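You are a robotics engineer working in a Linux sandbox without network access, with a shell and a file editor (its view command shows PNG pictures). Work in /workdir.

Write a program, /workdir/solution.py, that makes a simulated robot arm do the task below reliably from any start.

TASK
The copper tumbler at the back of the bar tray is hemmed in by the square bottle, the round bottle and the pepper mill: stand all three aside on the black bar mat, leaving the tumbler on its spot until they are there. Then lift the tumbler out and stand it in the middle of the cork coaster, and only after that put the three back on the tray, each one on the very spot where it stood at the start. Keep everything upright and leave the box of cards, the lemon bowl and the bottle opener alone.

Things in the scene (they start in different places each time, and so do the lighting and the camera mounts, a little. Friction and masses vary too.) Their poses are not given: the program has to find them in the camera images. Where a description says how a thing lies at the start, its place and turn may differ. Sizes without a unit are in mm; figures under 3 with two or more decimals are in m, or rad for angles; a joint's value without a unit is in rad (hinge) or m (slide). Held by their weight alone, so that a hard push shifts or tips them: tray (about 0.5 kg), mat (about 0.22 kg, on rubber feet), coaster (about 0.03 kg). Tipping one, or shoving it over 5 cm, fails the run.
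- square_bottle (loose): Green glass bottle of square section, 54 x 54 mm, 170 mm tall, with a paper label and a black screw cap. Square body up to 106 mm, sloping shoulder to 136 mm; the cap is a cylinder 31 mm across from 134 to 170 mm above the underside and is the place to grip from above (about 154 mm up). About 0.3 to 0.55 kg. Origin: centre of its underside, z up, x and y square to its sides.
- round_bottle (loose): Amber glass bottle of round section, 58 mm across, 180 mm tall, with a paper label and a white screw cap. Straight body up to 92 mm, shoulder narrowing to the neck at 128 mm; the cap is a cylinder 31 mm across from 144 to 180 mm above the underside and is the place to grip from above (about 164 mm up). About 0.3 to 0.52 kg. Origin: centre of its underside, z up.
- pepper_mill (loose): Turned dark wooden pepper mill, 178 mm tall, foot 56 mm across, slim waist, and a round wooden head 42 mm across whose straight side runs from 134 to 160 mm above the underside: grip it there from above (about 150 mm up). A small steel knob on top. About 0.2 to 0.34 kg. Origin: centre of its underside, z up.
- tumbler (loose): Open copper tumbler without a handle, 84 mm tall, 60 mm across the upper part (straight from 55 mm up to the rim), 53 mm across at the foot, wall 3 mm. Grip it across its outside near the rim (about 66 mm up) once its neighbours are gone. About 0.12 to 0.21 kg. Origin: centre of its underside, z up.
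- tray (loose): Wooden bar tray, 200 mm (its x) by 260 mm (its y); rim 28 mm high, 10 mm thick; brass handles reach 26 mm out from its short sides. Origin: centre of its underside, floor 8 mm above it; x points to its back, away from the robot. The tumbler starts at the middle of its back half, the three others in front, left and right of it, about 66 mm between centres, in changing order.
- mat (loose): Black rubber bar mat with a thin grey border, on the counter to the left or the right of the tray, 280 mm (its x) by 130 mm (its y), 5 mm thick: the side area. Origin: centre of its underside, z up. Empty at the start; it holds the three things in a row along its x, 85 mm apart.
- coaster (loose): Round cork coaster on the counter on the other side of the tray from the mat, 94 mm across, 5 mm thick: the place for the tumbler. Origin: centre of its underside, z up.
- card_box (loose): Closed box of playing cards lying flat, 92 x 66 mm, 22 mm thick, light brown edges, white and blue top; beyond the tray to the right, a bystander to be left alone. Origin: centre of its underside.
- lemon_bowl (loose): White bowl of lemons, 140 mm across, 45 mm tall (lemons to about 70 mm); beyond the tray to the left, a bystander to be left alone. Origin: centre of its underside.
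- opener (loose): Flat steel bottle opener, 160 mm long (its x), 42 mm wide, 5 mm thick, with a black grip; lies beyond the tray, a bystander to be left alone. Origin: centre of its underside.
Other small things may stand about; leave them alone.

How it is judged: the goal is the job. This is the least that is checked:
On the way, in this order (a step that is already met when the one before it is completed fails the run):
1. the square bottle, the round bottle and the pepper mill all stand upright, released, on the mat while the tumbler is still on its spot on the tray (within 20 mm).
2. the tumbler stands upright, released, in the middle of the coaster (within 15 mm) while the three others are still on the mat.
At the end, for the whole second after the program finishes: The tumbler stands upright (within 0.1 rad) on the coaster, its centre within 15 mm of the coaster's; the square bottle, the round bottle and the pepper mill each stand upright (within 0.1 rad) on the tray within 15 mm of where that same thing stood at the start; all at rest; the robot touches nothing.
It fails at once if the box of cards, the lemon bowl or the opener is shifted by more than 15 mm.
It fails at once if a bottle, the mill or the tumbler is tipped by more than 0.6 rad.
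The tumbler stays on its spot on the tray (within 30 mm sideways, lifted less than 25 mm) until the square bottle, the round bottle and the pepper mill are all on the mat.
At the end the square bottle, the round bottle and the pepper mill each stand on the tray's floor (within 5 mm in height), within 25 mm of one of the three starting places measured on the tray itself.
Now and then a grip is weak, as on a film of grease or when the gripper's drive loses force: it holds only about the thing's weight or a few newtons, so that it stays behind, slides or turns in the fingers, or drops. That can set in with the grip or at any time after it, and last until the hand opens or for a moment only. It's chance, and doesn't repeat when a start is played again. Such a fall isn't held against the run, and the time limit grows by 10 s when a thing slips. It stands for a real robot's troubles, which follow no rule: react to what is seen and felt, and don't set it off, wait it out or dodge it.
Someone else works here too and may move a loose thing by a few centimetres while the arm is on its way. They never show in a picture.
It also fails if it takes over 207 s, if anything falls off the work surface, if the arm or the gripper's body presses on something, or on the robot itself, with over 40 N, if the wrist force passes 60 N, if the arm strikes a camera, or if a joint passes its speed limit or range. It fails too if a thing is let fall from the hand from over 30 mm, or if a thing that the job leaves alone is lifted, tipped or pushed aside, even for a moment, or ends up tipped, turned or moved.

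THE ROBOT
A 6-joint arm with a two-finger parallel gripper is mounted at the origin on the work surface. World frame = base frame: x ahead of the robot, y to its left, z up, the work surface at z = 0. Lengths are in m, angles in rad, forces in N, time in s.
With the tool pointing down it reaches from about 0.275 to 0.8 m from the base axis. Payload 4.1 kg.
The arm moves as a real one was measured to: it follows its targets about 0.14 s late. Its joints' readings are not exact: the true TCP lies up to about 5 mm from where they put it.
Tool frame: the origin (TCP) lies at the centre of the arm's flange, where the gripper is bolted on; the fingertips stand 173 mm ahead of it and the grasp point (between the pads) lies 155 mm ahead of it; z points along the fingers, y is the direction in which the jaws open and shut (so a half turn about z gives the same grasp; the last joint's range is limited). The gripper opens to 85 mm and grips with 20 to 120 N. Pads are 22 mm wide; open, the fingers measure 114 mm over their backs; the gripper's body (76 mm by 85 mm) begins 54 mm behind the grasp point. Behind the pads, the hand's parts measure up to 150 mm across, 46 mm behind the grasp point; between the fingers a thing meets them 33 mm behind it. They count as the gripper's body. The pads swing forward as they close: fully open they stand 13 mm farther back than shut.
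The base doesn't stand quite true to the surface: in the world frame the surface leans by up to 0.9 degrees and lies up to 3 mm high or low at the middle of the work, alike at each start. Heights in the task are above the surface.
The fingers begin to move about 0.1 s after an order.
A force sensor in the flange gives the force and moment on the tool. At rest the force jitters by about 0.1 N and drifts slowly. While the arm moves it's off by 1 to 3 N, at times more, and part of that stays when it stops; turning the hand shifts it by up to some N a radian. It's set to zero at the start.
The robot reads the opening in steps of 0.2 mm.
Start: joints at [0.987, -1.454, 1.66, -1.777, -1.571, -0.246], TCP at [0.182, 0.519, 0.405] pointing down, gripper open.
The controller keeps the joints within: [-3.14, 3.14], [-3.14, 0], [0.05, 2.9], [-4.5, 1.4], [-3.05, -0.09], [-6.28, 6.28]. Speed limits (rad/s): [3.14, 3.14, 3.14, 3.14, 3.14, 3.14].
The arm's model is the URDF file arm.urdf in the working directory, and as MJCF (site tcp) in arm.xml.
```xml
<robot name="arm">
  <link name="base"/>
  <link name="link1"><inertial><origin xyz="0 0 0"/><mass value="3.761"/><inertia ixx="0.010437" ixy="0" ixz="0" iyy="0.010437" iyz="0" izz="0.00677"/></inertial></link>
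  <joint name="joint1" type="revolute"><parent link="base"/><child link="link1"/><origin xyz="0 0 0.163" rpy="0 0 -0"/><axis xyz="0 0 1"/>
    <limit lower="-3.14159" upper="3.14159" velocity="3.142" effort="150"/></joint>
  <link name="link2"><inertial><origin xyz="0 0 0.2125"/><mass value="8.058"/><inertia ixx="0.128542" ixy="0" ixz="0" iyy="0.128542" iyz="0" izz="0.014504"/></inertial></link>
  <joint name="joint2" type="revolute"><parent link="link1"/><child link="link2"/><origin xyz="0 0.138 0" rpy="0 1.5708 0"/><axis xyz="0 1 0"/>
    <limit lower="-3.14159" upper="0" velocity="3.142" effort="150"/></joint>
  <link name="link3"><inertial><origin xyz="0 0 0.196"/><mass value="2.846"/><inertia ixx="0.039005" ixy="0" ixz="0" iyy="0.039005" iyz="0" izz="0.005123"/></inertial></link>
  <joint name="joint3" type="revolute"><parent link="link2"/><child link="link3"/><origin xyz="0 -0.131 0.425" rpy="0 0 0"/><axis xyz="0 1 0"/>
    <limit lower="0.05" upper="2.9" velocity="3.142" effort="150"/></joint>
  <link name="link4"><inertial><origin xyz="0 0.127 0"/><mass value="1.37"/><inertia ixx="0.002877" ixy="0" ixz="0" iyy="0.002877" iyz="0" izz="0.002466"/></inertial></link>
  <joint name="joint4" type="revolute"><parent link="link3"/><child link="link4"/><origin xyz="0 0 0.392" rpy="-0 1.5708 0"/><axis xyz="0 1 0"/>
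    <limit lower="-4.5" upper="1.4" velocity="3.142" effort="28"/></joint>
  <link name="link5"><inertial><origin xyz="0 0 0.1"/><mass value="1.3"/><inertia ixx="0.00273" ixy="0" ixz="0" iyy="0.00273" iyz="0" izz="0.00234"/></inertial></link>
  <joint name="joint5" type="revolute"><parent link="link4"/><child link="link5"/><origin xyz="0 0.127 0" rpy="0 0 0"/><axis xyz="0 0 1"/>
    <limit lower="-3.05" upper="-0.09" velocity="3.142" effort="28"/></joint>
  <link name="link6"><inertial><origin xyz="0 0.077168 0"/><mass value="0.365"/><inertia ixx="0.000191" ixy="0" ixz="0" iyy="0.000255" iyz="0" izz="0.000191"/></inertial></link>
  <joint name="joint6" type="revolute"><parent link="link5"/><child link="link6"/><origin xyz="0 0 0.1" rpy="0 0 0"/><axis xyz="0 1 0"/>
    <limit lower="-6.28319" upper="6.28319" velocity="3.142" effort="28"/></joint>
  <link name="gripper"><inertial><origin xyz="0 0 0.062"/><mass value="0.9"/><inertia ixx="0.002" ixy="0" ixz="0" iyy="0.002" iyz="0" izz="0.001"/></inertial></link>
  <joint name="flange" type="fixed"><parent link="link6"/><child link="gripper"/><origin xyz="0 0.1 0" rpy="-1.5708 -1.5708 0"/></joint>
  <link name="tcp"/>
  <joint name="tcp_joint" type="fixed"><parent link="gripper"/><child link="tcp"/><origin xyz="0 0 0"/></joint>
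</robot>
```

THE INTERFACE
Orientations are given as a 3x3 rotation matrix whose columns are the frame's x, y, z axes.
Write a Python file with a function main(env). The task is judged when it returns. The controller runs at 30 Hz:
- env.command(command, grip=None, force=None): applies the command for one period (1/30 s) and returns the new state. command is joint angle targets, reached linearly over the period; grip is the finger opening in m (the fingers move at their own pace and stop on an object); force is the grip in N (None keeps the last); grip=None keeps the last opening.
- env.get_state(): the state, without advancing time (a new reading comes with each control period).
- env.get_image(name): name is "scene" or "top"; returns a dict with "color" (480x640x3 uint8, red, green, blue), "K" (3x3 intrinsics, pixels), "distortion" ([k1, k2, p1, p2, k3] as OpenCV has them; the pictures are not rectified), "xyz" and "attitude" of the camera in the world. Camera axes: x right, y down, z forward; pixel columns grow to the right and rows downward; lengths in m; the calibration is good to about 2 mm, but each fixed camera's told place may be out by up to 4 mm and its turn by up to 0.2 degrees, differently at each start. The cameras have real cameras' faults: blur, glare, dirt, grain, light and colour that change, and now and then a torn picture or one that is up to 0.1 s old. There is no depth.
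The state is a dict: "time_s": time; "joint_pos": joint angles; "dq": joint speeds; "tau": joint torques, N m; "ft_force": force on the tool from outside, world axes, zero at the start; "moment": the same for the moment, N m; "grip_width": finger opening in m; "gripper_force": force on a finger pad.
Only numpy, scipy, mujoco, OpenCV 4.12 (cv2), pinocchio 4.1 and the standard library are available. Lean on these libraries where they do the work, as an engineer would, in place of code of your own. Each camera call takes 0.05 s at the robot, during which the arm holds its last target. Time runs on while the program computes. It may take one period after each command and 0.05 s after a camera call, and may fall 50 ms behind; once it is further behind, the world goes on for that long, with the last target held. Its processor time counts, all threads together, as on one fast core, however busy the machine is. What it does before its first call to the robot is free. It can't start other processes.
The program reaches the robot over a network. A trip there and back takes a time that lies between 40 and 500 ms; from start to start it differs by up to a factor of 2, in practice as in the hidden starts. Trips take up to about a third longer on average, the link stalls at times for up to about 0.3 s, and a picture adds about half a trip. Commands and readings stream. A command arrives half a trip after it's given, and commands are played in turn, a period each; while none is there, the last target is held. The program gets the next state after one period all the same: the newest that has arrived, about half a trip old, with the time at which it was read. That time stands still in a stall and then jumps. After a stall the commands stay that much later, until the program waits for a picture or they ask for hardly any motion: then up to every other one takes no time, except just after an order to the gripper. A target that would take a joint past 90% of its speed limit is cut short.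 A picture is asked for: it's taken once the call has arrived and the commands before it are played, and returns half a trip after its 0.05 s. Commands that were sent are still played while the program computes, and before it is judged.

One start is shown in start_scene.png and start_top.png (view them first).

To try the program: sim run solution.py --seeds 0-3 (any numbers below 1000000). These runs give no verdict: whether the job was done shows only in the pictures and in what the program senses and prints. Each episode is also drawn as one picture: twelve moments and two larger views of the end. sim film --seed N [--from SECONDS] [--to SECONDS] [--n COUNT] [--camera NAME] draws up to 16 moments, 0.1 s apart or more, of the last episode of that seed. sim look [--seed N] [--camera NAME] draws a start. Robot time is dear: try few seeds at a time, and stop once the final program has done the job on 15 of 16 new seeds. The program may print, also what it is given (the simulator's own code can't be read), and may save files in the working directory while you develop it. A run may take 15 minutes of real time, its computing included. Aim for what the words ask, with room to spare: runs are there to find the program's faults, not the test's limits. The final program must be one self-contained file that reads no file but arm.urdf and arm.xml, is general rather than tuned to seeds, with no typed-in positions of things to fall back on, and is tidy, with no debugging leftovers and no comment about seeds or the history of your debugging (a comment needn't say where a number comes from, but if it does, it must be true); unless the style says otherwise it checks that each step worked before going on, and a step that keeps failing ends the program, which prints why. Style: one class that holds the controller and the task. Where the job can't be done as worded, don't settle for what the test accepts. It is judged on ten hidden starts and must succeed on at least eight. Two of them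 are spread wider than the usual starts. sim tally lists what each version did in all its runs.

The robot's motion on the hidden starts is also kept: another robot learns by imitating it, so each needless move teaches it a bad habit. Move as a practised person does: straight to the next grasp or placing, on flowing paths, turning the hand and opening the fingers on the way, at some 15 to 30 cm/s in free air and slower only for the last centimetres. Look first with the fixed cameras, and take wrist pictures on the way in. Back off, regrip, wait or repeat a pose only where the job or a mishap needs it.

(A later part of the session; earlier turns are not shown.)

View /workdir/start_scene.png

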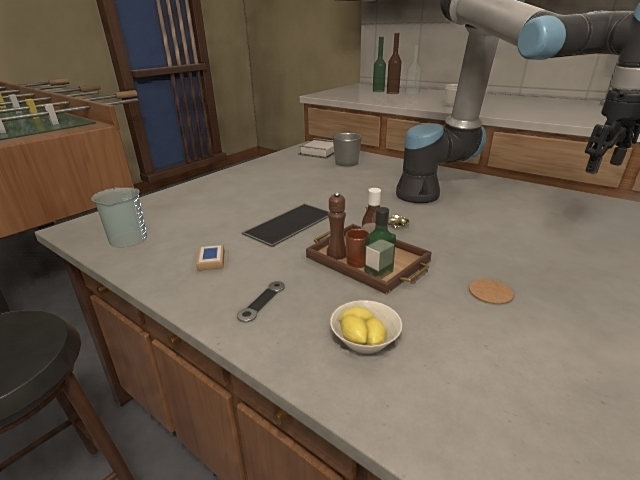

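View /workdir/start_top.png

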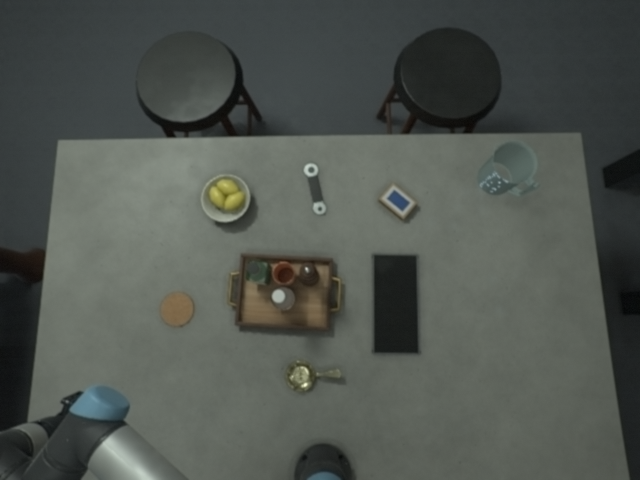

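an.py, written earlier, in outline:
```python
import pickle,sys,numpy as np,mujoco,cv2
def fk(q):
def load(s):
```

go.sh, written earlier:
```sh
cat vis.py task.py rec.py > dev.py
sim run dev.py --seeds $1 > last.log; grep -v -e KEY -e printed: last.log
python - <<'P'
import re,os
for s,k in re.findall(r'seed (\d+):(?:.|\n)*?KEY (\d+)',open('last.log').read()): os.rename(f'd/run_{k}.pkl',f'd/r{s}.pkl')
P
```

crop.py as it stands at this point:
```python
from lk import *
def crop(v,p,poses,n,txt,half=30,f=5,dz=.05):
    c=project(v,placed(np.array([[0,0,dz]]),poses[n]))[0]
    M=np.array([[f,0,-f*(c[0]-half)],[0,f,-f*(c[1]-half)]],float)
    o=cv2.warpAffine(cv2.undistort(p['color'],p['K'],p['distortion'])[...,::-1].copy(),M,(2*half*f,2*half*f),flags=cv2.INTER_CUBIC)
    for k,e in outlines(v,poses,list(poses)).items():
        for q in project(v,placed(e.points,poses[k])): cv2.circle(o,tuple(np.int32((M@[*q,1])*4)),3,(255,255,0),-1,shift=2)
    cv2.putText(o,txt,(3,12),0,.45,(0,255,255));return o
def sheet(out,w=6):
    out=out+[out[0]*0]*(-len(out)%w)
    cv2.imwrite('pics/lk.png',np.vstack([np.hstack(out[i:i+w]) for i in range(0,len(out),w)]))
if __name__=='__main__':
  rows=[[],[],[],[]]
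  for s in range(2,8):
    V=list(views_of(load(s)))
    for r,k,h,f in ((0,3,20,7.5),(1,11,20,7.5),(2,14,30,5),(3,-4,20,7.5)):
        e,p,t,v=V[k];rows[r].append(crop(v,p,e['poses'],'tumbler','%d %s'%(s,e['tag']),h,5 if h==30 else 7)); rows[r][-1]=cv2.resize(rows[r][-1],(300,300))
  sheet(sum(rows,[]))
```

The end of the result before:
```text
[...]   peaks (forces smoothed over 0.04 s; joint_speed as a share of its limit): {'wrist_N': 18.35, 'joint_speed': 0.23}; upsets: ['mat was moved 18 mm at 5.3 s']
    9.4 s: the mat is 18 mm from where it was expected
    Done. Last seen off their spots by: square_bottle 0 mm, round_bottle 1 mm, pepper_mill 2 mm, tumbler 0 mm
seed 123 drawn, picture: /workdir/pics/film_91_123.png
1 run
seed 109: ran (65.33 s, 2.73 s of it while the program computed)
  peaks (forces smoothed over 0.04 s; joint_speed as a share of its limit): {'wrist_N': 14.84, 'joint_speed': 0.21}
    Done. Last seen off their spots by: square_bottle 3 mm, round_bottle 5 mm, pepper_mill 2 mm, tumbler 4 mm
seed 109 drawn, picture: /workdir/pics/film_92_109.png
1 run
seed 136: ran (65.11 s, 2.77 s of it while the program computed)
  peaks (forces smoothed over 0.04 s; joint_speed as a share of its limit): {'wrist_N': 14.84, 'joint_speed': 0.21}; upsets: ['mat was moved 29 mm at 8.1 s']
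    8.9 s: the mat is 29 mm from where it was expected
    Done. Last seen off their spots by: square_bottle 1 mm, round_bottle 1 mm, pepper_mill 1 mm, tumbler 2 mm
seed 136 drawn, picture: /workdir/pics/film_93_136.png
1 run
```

```bash
cd /workdir; cat > inj2.py <<'E'
_st, _pl, _mv, _of = Barkeeper.step, Barkeeper.place, Barkeeper.move, Barkeeper.open_fingers
_w = dict(on=True, moves=0, lift=None)
def _step(self, hand=None):
    _st(self, hand)
    if _w['lift'] is not None and self.hand[2] > _w['lift'] + 0.03: _w['on'] = True; _w['lift'] = None
    if _w['on']: self.state = {**self.state, 'gripper_force': min(self.state['gripper_force'], 4.0)}
def _open(self, name):
    print('open', name, round(self.state['time_s'], 1), (self.hand * 1e3).round()); _w['on'] = False; _of(self, name)
def _place(self, *a):
    if _w['moves'] == 1: _w['lift'] = self.hand[2]
    return _pl(self, *a)
def _move(self, name, *a):
    _w['moves'] += 1
    if _w['moves'] == 3:
        self.find_from_afar([n for n in THREE if self.poses[n][2] < .006], dropped=True); raise RuntimeError('test over')
    _mv(self, name, *a)
Barkeeper.step, Barkeeper.place, Barkeeper.move, Barkeeper.open_fingers = _step, _place, _move, _open
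_fm = Barkeeper.firm
Barkeeper.firm = lambda self: not _w['on'] and _fm(self)
E
bash go.sh 24 inj2.py; python -m pyflakes solution.py 2>/dev/null; awk 'length>120' solution.py; wc -l solution.py
```

```text
seed 24: ran (24.99 s, 1.77 s of it while the program computed)
  peaks (forces smoothed over 0.04 s; joint_speed as a share of its limit): {'wrist_N': 12.67, 'joint_speed': 0.29}; upsets: ['mat was moved 35 mm at 14.6 s']
    open pepper_mill 7.3 [  480.  -176.   159. -1668.]
    open pepper_mill 11.0 [  480.  -176.   158. -1668.]
    15.9 s: the mat is 36 mm from where it was expected
    open pepper_mill 18.2 [  442.  -416.   154. -1668.]
    23.5 s: the pepper_mill is 1 mm from where it was expected
    Stopped: test over
seed 24 drawn, picture: /workdir/pics/film_94_24.png
1 run
987 solution.py
```

```bash
cd /workdir; grep -c "^class \|^def " solution.py; grep "^def \|^class " solution.py | sort | uniq -d; sim run solution.py --seeds 5000-5007 | grep -v printed: | tee f1.log
```

```text
38
seed 5000: ran (67.4 s, 2.75 s of it while the program computed)
  peaks (forces smoothed over 0.04 s; joint_speed as a share of its limit): {'wrist_N': 19.32, 'joint_speed': 0.25}; upsets: ['mat was moved 32 mm at 2.6 s']
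    6.6 s: the mat is 32 mm from where it was expected
    Done. Last seen off their spots by: square_bottle 1 mm, round_bottle 3 mm, pepper_mill 0 mm, tumbler 2 mm
seed 5001: ran (61.73 s, 2.56 s of it while the program computed)
  peaks (forces smoothed over 0.04 s; joint_speed as a share of its limit): {'wrist_N': 14.41, 'joint_speed': 0.21}
    Done. Last seen off their spots by: square_bottle 2 mm, round_bottle 2 mm, pepper_mill 2 mm, tumbler 5 mm
seed 5002: ran (63.25 s, 2.92 s of it while the program computed)
  peaks (forces smoothed over 0.04 s; joint_speed as a share of its limit): {'wrist_N': 16.22, 'joint_speed': 0.25}; upsets: ['mat was moved 31 mm at 2.8 s']
    6.6 s: the mat is 31 mm from where it was expected
    Done. Last seen off their spots by: square_bottle 0 mm, round_bottle 3 mm, pepper_mill 2 mm, tumbler 2 mm
seed 5003: ran (64.32 s, 2.9 s of it while the program computed)
  peaks (forces smoothed over 0.04 s; joint_speed as a share of its limit): {'wrist_N': 15.81, 'joint_speed': 0.24}; upsets: ['mat was moved 25 mm at 7.6 s']
    8.5 s: the mat is 25 mm from where it was expected
    Done. Last seen off their spots by: square_bottle 2 mm, round_bottle 5 mm, pepper_mill 2 mm, tumbler 3 mm
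seed 5004: ran (66.55 s, 2.91 s of it while the program computed)
  peaks (forces smoothed over 0.04 s; joint_speed as a share of its limit): {'wrist_N': 23.84, 'joint_speed': 0.28}
    Done. Last seen off their spots by: square_bottle 0 mm, round_bottle 2 mm, pepper_mill 0 mm, tumbler 1 mm
seed 5005: ran (64.05 s, 2.76 s of it while the program computed)
  peaks (forces smoothed over 0.04 s; joint_speed as a share of its limit): {'wrist_N': 13.34, 'joint_speed': 0.21}
    Done. Last seen off their spots by: square_bottle 3 mm, round_bottle 6 mm, pepper_mill 1 mm, tumbler 4 mm
seed 5006: ran (64.93 s, 2.56 s of it while the program computed)
  peaks (forces smoothed over 0.04 s; joint_speed as a share of its limit): {'wrist_N': 19.39, 'joint_speed': 0.28}
    Done. Last seen off their spots by: square_bottle 2 mm, round_bottle 2 mm, pepper_mill 1 mm, tumbler 1 mm
seed 5007: ran (65.26 s, 2.26 s of it while the program computed)
  peaks (forces smoothed over 0.04 s; joint_speed as a share of its limit): {'wrist_N': 15.86, 'joint_speed': 0.23}
    Done. Last seen off their spots by: square_bottle 1 mm, round_bottle 3 mm, pepper_mill 1 mm, tumbler 3 mm
seed 5000 drawn, picture: /workdir/pics/film_102_5000.png
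seed 5001 drawn, picture: /workdir/pics/film_102_5001.png
seed 5002 drawn, picture: /workdir/pics/film_102_5002.png
seed 5003 drawn, picture: /workdir/pics/film_102_5003.png
seed 5004 drawn, picture: /workdir/pics/film_102_5004.png
seed 5005 drawn, picture: /workdir/pics/film_102_5005.png
seed 5006 drawn, picture: /workdir/pics/film_102_5006.png
seed 5007 drawn, picture: /workdir/pics/film_102_5007.png
8 run
```

```bash
cd /workdir; sim run solution.py --seeds 5008-5015 | grep -v printed: | tee f2.log | grep -v drawn; python - <<'E'
import cv2,glob,numpy as np
out=[]
for s in range(5000,5016):
    m=cv2.imread(glob.glob(f'pics/film_*_{s}.png')[0])
    a=cv2.resize(m[45:185,75:265],None,fx=1.7,fy=1.7,interpolation=cv2.INTER_CUBIC)
    b=cv2.resize(m[270:410,975:1165],None,fx=1.7,fy=1.7,interpolation=cv2.INTER_CUBIC)
    c=cv2.resize(m[765:1045,750:1130],a.shape[1::-1],interpolation=cv2.INTER_AREA)
    r=np.hstack([a,b,c]);cv2.putText(r,str(s),(3,16),0,.55,(0,255,255),2);out.append(r)
cv2.imwrite('pics/lk.png',np.vstack([np.hstack(out[i:i+2]) for i in range(0,16,2)]))
E
sim tally | tail -30
```

View /workdir/pics/lk.png

```text
seed 5008: ran (64.85 s, 2.29 s of it while the program computed)
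  peaks (forces smoothed over 0.04 s; joint_speed as a share of its limit): {'wrist_N': 15.41, 'joint_speed': 0.22}
    Done. Last seen off their spots by: square_bottle 1 mm, round_bottle 3 mm, pepper_mill 1 mm, tumbler 3 mm
seed 5009: ran (64.78 s, 3.05 s of it while the program computed)
  peaks (forces smoothed over 0.04 s; joint_speed as a share of its limit): {'wrist_N': 17.36, 'joint_speed': 0.21}; upsets: ['mat was moved 29 mm at 3.0 s']
    6.3 s: the mat is 29 mm from where it was expected
    Done. Last seen off their spots by: square_bottle 2 mm, round_bottle 3 mm, pepper_mill 1 mm, tumbler 4 mm
seed 5010: ran (66.3 s, 3.2 s of it while the program computed)
  peaks (forces smoothed over 0.04 s; joint_speed as a share of its limit): {'wrist_N': 11.38, 'joint_speed': 0.19}; upsets: ['mat was moved 34 mm at 8.0 s']
    9.0 s: the mat is 33 mm from where it was expected
    Done. Last seen off their spots by: square_bottle 4 mm, round_bottle 4 mm, pepper_mill 2 mm, tumbler 5 mm
seed 5011: ran (63.04 s, 2.44 s of it while the program computed)
  peaks (forces smoothed over 0.04 s; joint_speed as a share of its limit): {'wrist_N': 16.9, 'joint_speed': 0.22}
    Done. Last seen off their spots by: square_bottle 2 mm, round_bottle 2 mm, pepper_mill 1 mm, tumbler 1 mm
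seed 5012: ran (67.12 s, 2.87 s of it while the program computed)
  peaks (forces smoothed over 0.04 s; joint_speed as a share of its limit): {'wrist_N': 16.32, 'joint_speed': 0.24}
    Done. Last seen off their spots by: square_bottle 1 mm, round_bottle 3 mm, pepper_mill 2 mm, tumbler 4 mm
seed 5013: ran (65.97 s, 3.1 s of it while the program computed)
  peaks (forces smoothed over 0.04 s; joint_speed as a share of its limit): {'wrist_N': 17.01, 'joint_speed': 0.24}; upsets: ['mat was moved 25 mm at 8.3 s']
    9.2 s: the mat is 25 mm from where it was expected
    Done. Last seen off their spots by: square_bottle 2 mm, round_bottle 4 mm, pepper_mill 2 mm, tumbler 3 mm
seed 5014: ran (64.59 s, 2.67 s of it while the program computed)
  peaks (forces smoothed over 0.04 s; joint_speed as a share of its limit): {'wrist_N': 13.5, 'joint_speed': 0.21}
    Done. Last seen off their spots by: square_bottle 3 mm, round_bottle 5 mm, pepper_mill 2 mm, tumbler 5 mm
seed 5015: ran (67.76 s, 2.88 s of it while the program computed)
  peaks (forces smoothed over 0.04 s; joint_speed as a share of its limit): {'wrist_N': 29.24, 'joint_speed': 0.27}; upsets: ['mat was moved 31 mm at 8.0 s']
    8.9 s: the mat is 32 mm from where it was expected
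    32.3 s: the tumbler is not held as it should be
    33.7 s: the tumbler is 7 mm from where it was expected
    Done. Last seen off their spots by: square_bottle 3 mm, round_bottle 3 mm, pepper_mill 1 mm, tumbler 2 mm
8 run
versions 1-1: 2 runs
version 2, cap.py: 58 runs, on seeds 2-19,100-139; peak wrist force 0 N, highest fall 0 mm, largest shift of a thing to be left alone 0 mm
version 3, dev.py: 2 runs, on seeds 0-1; peak wrist force 43 N, highest fall 0 mm, largest shift of a thing to be left alone 2 mm
version 4, dev.py: 6 runs, on seeds 2-7; peak wrist force 16 N, highest fall 5 mm, largest shift of a thing to be left alone 6 mm
version 5, exp.py: 2 runs, on seeds 4-5; peak wrist force 56 N, highest fall 0 mm, largest shift of a thing to be left alone 6 mm
version 6, exp.py: 3 runs, on seeds 5-7; peak wrist force 51 N, highest fall 0 mm, largest shift of a thing to be left alone 6 mm
version 7, dev.py: 8 runs, on seeds 8-15; peak wrist force 18 N, highest fall 0 mm, largest shift of a thing to be left alone 7 mm
version 8, dev.py: 6 runs, on seeds 16-21; peak wrist force 18 N, highest fall 0 mm, largest shift of a thing to be left alone 5 mm
version 9, dev.py: 2 runs, on seeds 22-23; peak wrist force 19 N, highest fall 34 mm, largest shift of a thing to be left alone 3 mm
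version 10, dev.py: 1 runs, on seeds 16; peak wrist force 17 N, highest fall 0 mm, largest shift of a thing to be left alone 2 mm
version 11, dev.py: 3 runs, on seeds 109,123,136; peak wrist force 18 N, highest fall 0 mm, largest shift of a thing to be left alone 4 mm
version 12, dev.py: 1 runs, on seeds 24; peak wrist force 13 N, highest fall 0 mm, largest shift of a thing to be left alone 243 mm
version 13, solution.py as it stands: 16 runs, on seeds 5000-5015; peak wrist force 29 N, highest fall 0 mm, largest shift of a thing to be left alone 5 mm
```

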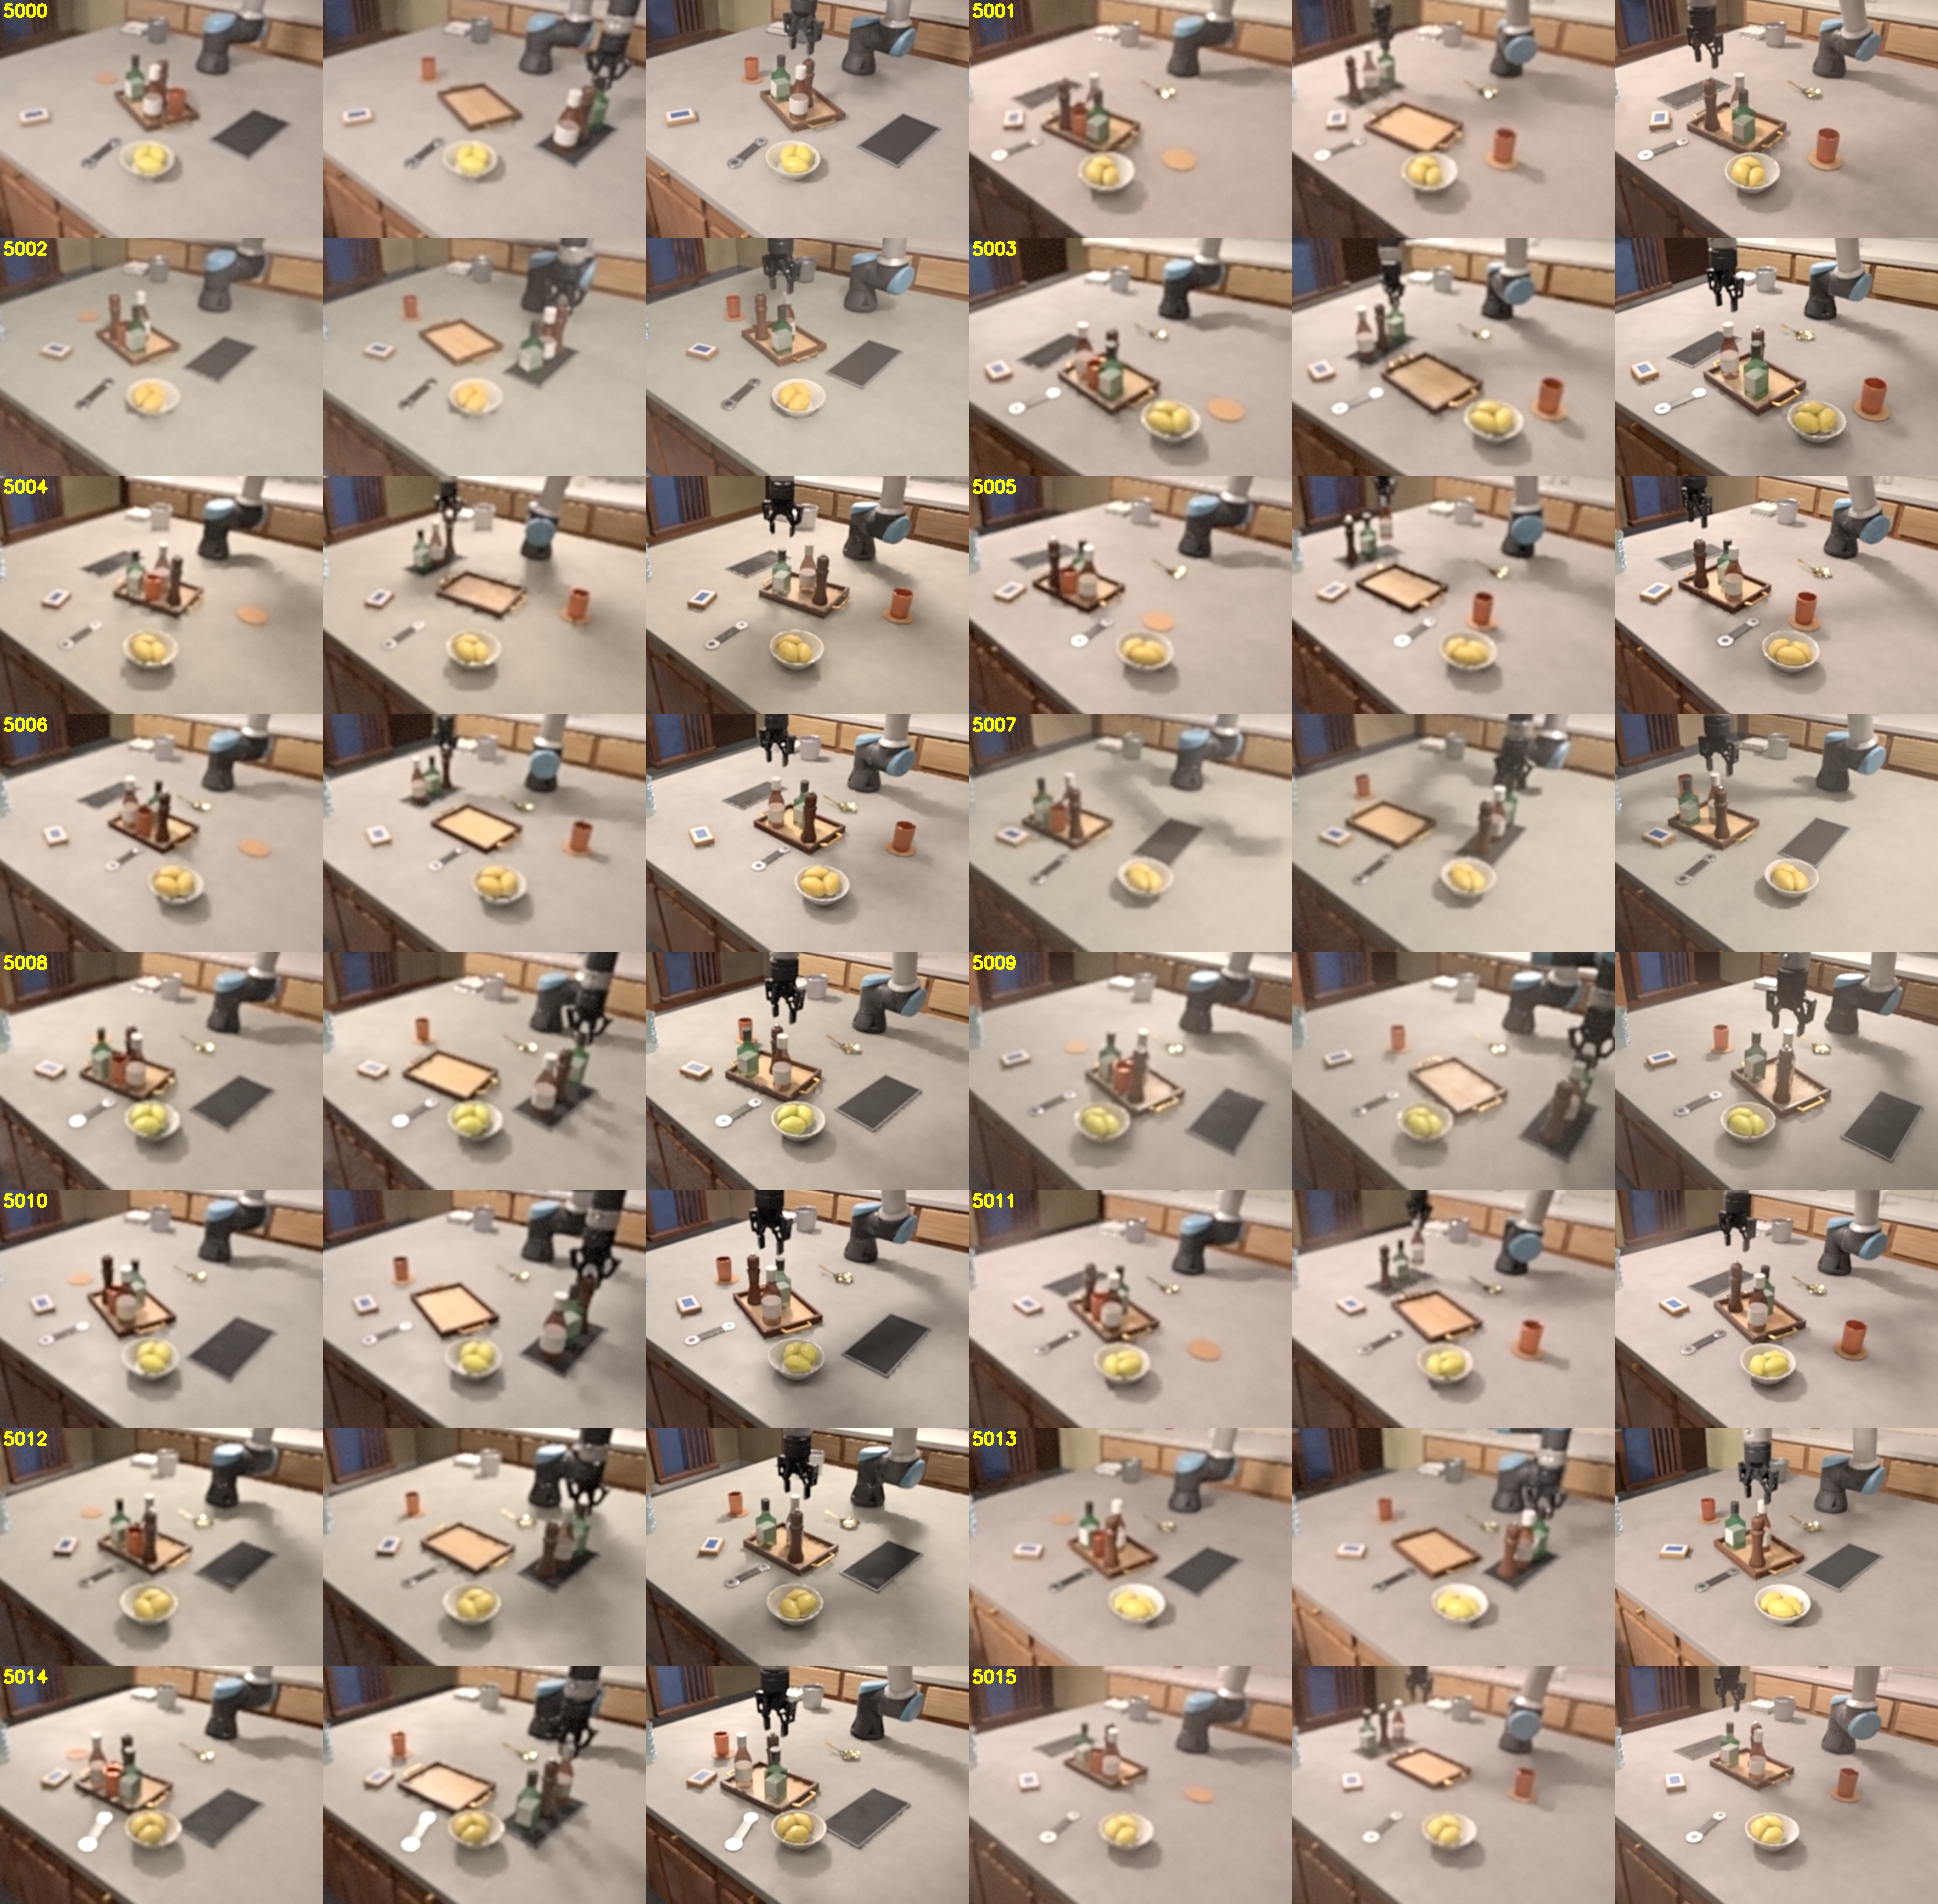

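```bash
cd /workdir; sim film --seed 5015 --from 29.5 --to 35 --n 12; bash go.sh 5015; python - <<'E'
from an import *
L=load(5015)
print([(e['kind'],e.get('tag',''),round(L['t'][min(e['step'],len(L['t'])-1)],1),round(e.get('sag',0)*1e3,1)) for e in L['ev'] if 'tumb' in e.get('tag','')+e.get('name','')])
E
```

```text
picture: /workdir/pics/part_1_5015.png
seed 5015: ran (63.63 s, 2.84 s of it while the program computed)
  peaks (forces smoothed over 0.04 s; joint_speed as a share of its limit): {'wrist_N': 24.62, 'joint_speed': 0.27}; upsets: ['mat was moved 31 mm at 7.9 s']
    8.9 s: the mat is 32 mm from where it was expected
    Done. Last seen off their spots by: square_bottle 3 mm, round_bottle 3 mm, pepper_mill 1 mm, tumbler 3 mm
seed 5015 drawn, picture: /workdir/pics/film_111_5015.png
1 run
[('look', 'hover tumbler', np.float64(29.7), 0.0), ('look', 'closing tumbler', np.float64(31.1), 0.0), ('look', 'above tumbler', np.float64(33.6), 0.0), ('lower', '', np.float64(33.6), np.float64(-0.2)), ('open', '', np.float64(35.2), 0.0), ('look', 'opening tumbler', np.float64(36.0), 0.0)]
```

View /workdir/pics/part_1_5015.png

```bash
cd /workdir; python - <<'E'
from an import *
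for s in (5015,19,109):
  L=load(s)
  for e in L['ev']:
    if e.get('tag')=='closing tumbler':
        i=e['step'];print(s,'z',L['c'][i,2]*1e3)
        for k,m in (('w',1e3),('g',1)): print('  ',k,L[k][i-10:i+24]*m)
        print('   fz',L['f'][i-10:i+24,2]); print('   fx',L['f'][i-10:i+24,0]); print('   fy',L['f'][i-10:i+24,1])
  i=np.linalg.norm(L['f'],axis=1).argmax();print('  peak',L['t'][i],L['f'][i])
  print('  closing widths',[(e['tag'][8:11],round(L['w'][e['step']+8]*1e3,1)) for e in L['ev'] if e.get('tag','').startswith('closing')])
E
```

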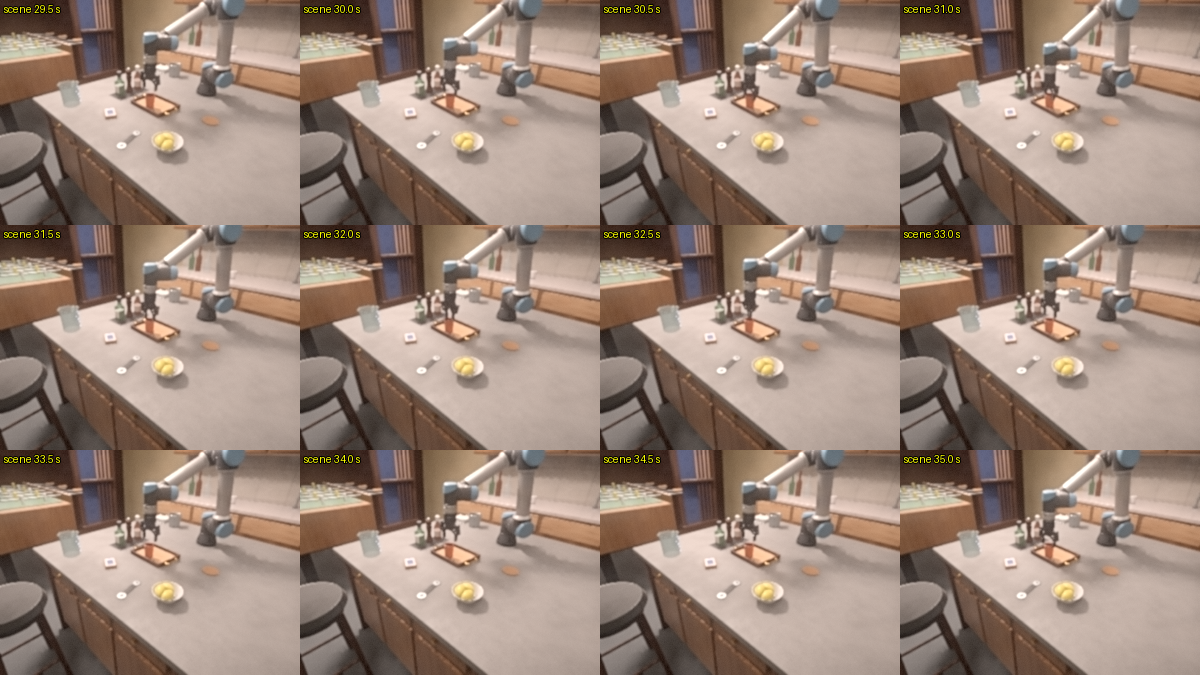

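```text
5015 z 73.3494558349059
   w [84.9 84.9 84.9 84.9 84.9 84.9 83.7 79.7 76.4 70.7 58.8 58.8 58.8 58.8 58.8 58.8 58.8 58.5 58.5 58.5 58.5 58.5 58.5 58.5 58.5 58.5 58.5 58.5 58.5 58.5 58.5 58.5 58.5 58.5]
   g [ 0.   0.   0.   0.   0.   0.   0.   0.   0.   0.  42.3 42.3 42.3 42.3 42.3 42.2 42.9 43.1 43.2 43.2 43.2 43.2 43.2 43.2 43.2 43.2 43.2 43.2 43.2 43.2 43.2 43.2 43.2 43.2]
   fz [ 0.7 -0.1  0.3  0.7  1.   0.7  1.2  0.7  0.9  0.7  6.2  6.2  6.2  6.2  5.8  4.7  0.3 -1.6 -2.4 -2.8 -3.2 -3.4 -3.4 -2.7 -3.6 -2.5 -1.9 -1.9 -1.3 -0.8 -0.4 -1.1 -1.3 -2. ]
   fx [1.1 1.3 1.  1.5 0.7 0.7 0.9 0.9 0.9 1.7 1.3 1.  1.4 1.1 1.2 1.5 2.1 1.2 1.7 1.2 1.5 0.4 1.5 1.5 0.8 1.4 1.1 1.9 1.7 2.1 1.7 1.5 2.1 2.6]
   fy [-5.  -5.2 -5.3 -5.1 -4.9 -5.3 -5.2 -5.8 -5.3 -5.8 -5.8 -6.2 -5.8 -5.6 -6.  -5.8 -6.3 -5.6 -5.4 -5.3 -4.8 -5.6 -6.4 -4.8 -5.6 -5.5 -5.3 -6.2 -6.3 -6.7 -6.3 -6.7 -6.2 -6.6]
  peak 35.175 [-0.5 -6.6  6.8]
  closing widths [('squ', np.float64(30.1)), ('pep', np.float64(40.6)), ('rou', np.float64(30.1)), ('tum', np.float64(58.5)), ('rou', np.float64(30.1)), ('pep', np.float64(40.6)), ('squ', np.float64(30.1))]
19 z 75.94939717643918
   w [84.9 84.9 84.9 84.9 84.9 84.9 84.9 84.9 82.9 79.7 59.3 59.3 59.3 59.3 59.3 59.3 59.3 59.3 59.3 59.3 59.3 59.3 59.3 59.3 59.3 59.3 59.3 59.3 59.3 59.3 59.3 59.3 59.3 59.3]
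   g [ 0.   0.   0.   0.   0.   0.   0.   0.   0.   0.  42.5 42.5 42.5 42.5 42.5 42.5 42.5 42.5 42.4 43.1 43.2 43.2 43.2 43.2 43.2 43.2 43.2 43.2 43.2 43.2 43.2 43.2 43.2 43.2]
   fz [-0.7  0.1 -0.2 -0.8 -0.3 -0.2 -0.6 -0.6 -0.4 -0.   3.7  3.8  4.1  3.6  3.9  3.8  3.8  3.4  1.9 -2.2 -2.2 -2.7 -3.8 -3.  -2.5 -2.3 -1.6 -2.7 -1.4 -2.6 -1.2 -2.3 -2.  -1.6]
   fx [1.7 2.  1.8 1.1 1.  1.3 1.1 0.8 1.4 1.6 1.4 1.4 1.3 1.6 1.5 1.1 1.5 1.5 1.8 1.4 1.  0.8 1.4 0.7 1.2 0.1 0.1 1.  0.7 1.2 2.3 2.2 1.9 2.6]
   fy [-1.4 -2.3 -0.9 -0.5 -0.9 -1.6 -1.3 -0.6 -1.  -0.7 -0.9 -0.9 -0.8 -1.  -0.7 -1.1 -1.  -1.1 -1.1 -1.4 -1.4 -1.4 -2.  -1.1 -0.9 -1.  -0.5 -0.8 -0.6 -0.1  1.7 -0.8 -0.7  0.5]
  peak 15.7333 [ 1.3 -1.4 -7.6]
  closing widths [('pep', np.float64(40.6)), ('rou', np.float64(30.1)), ('squ', np.float64(30.1)), ('tum', np.float64(59.3)), ('squ', np.float64(30.1)), ('rou', np.float64(30.1)), ('pep', np.float64(40.6))]
109 z 75.5408944188884
   w [84.9 84.9 84.9 84.9 84.9 84.9 84.9 84.9 84.4 81.7 58.  58.  58.  58.  58.  58.  58.  58.  58.  58.  58.  58.  58.  58.  58.  58.  58.  58.  58.  58.  58.  58.  58.  58. ]
   g [ 0.   0.   0.   0.   0.   0.   0.   0.   0.   0.  44.2 44.2 44.2 44.2 44.2 44.2 44.2 44.2 44.  43.7 43.7 43.7 43.7 43.7 43.7 43.7 43.7 43.7 43.7 43.7 43.7 43.7 43.7 43.7]
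   fz [ 0.7 -0.2  1.  -0.5 -0.   0.3  0.2 -0.2  0.1  0.3  3.7  3.6  4.2  3.7  3.8  3.9  3.8  2.7  0.8 -1.9 -2.  -2.  -2.3 -2.9 -2.9 -2.5 -2.4 -1.8 -0.9 -0.6  0.   0.6 -0.4 -0.7]
   fx [2.9 2.9 2.7 2.  1.8 2.1 1.7 2.4 2.1 1.9 2.4 2.5 2.5 2.5 2.5 2.7 2.6 2.6 3.1 2.3 2.  2.1 2.7 0.6 0.5 1.8 1.5 2.3 2.8 2.5 3.5 2.9 3.2 3.8]
   fy [2.9 2.5 2.  2.1 2.3 2.  1.5 2.4 2.4 2.1 2.1 2.  1.9 1.8 2.1 2.  2.  2.  1.6 2.2 2.5 1.8 1.4 1.1 2.1 2.6 1.9 2.6 2.9 2.6 2.4 2.8 3.1 2.9]
  peak 41.9 [ 2.4  1.7 -6.7]
  closing widths [('squ', np.float64(30.1)), ('pep', np.float64(40.6)), ('rou', np.float64(30.1)), ('tum', np.float64(58.0)), ('rou', np.float64(30.1)), ('pep', np.float64(40.6)), ('squ', np.float64(30.1))]
```

```bash
cd /workdir; sim tally solution.py | tail -5; grep -n -i -E "seed|debug|trace|pickle|open\(|todo" solution.py; grep -n -E "^(import|from|class) |print\(" solution.py; grep -c "Done\." f1.log f2.log; grep -c "was moved" f1.log f2.log
```

```text
version 9, dev.py: 2 runs, on seeds 22-23; peak wrist force 19 N, highest fall 34 mm, largest shift of a thing to be left alone 3 mm
version 10, dev.py: 1 runs, on seeds 16; peak wrist force 17 N, highest fall 0 mm, largest shift of a thing to be left alone 2 mm
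version 11, dev.py: 4 runs, on seeds 109,123,136,5015; peak wrist force 25 N, highest fall 0 mm, largest shift of a thing to be left alone 4 mm
version 12, dev.py: 1 runs, on seeds 24; peak wrist force 13 N, highest fall 0 mm, largest shift of a thing to be left alone 243 mm
version 13, solution.py as it stands: 16 runs, on seeds 5000-5015; peak wrist force 29 N, highest fall 0 mm, largest shift of a thing to be left alone 5 mm
837:    def wait_until_open(self):
857:            self.wait_until_open()
914:        self.wait_until_open()
925:            self.wait_until_open()
6:from collections import Counter, deque
7:from types import SimpleNamespace
9:import cv2
10:import mujoco
11:import numpy as np
12:from scipy.spatial.transform import Rotation
545:class Barkeeper:
742:        print(f"{self.state['time_s']:.1f} s: the {name} is {1000 * shift:.0f} mm from where it was expected")
912:        print(f"{self.state['time_s']:.1f} s: the {name} is not held as it should be")
979:        print("Done. Last seen off their spots by:", ", ".join(
987:        print("Stopped:", reason)
f1.log:8
f2.log:8
f1.log:3
f2.log:4
```

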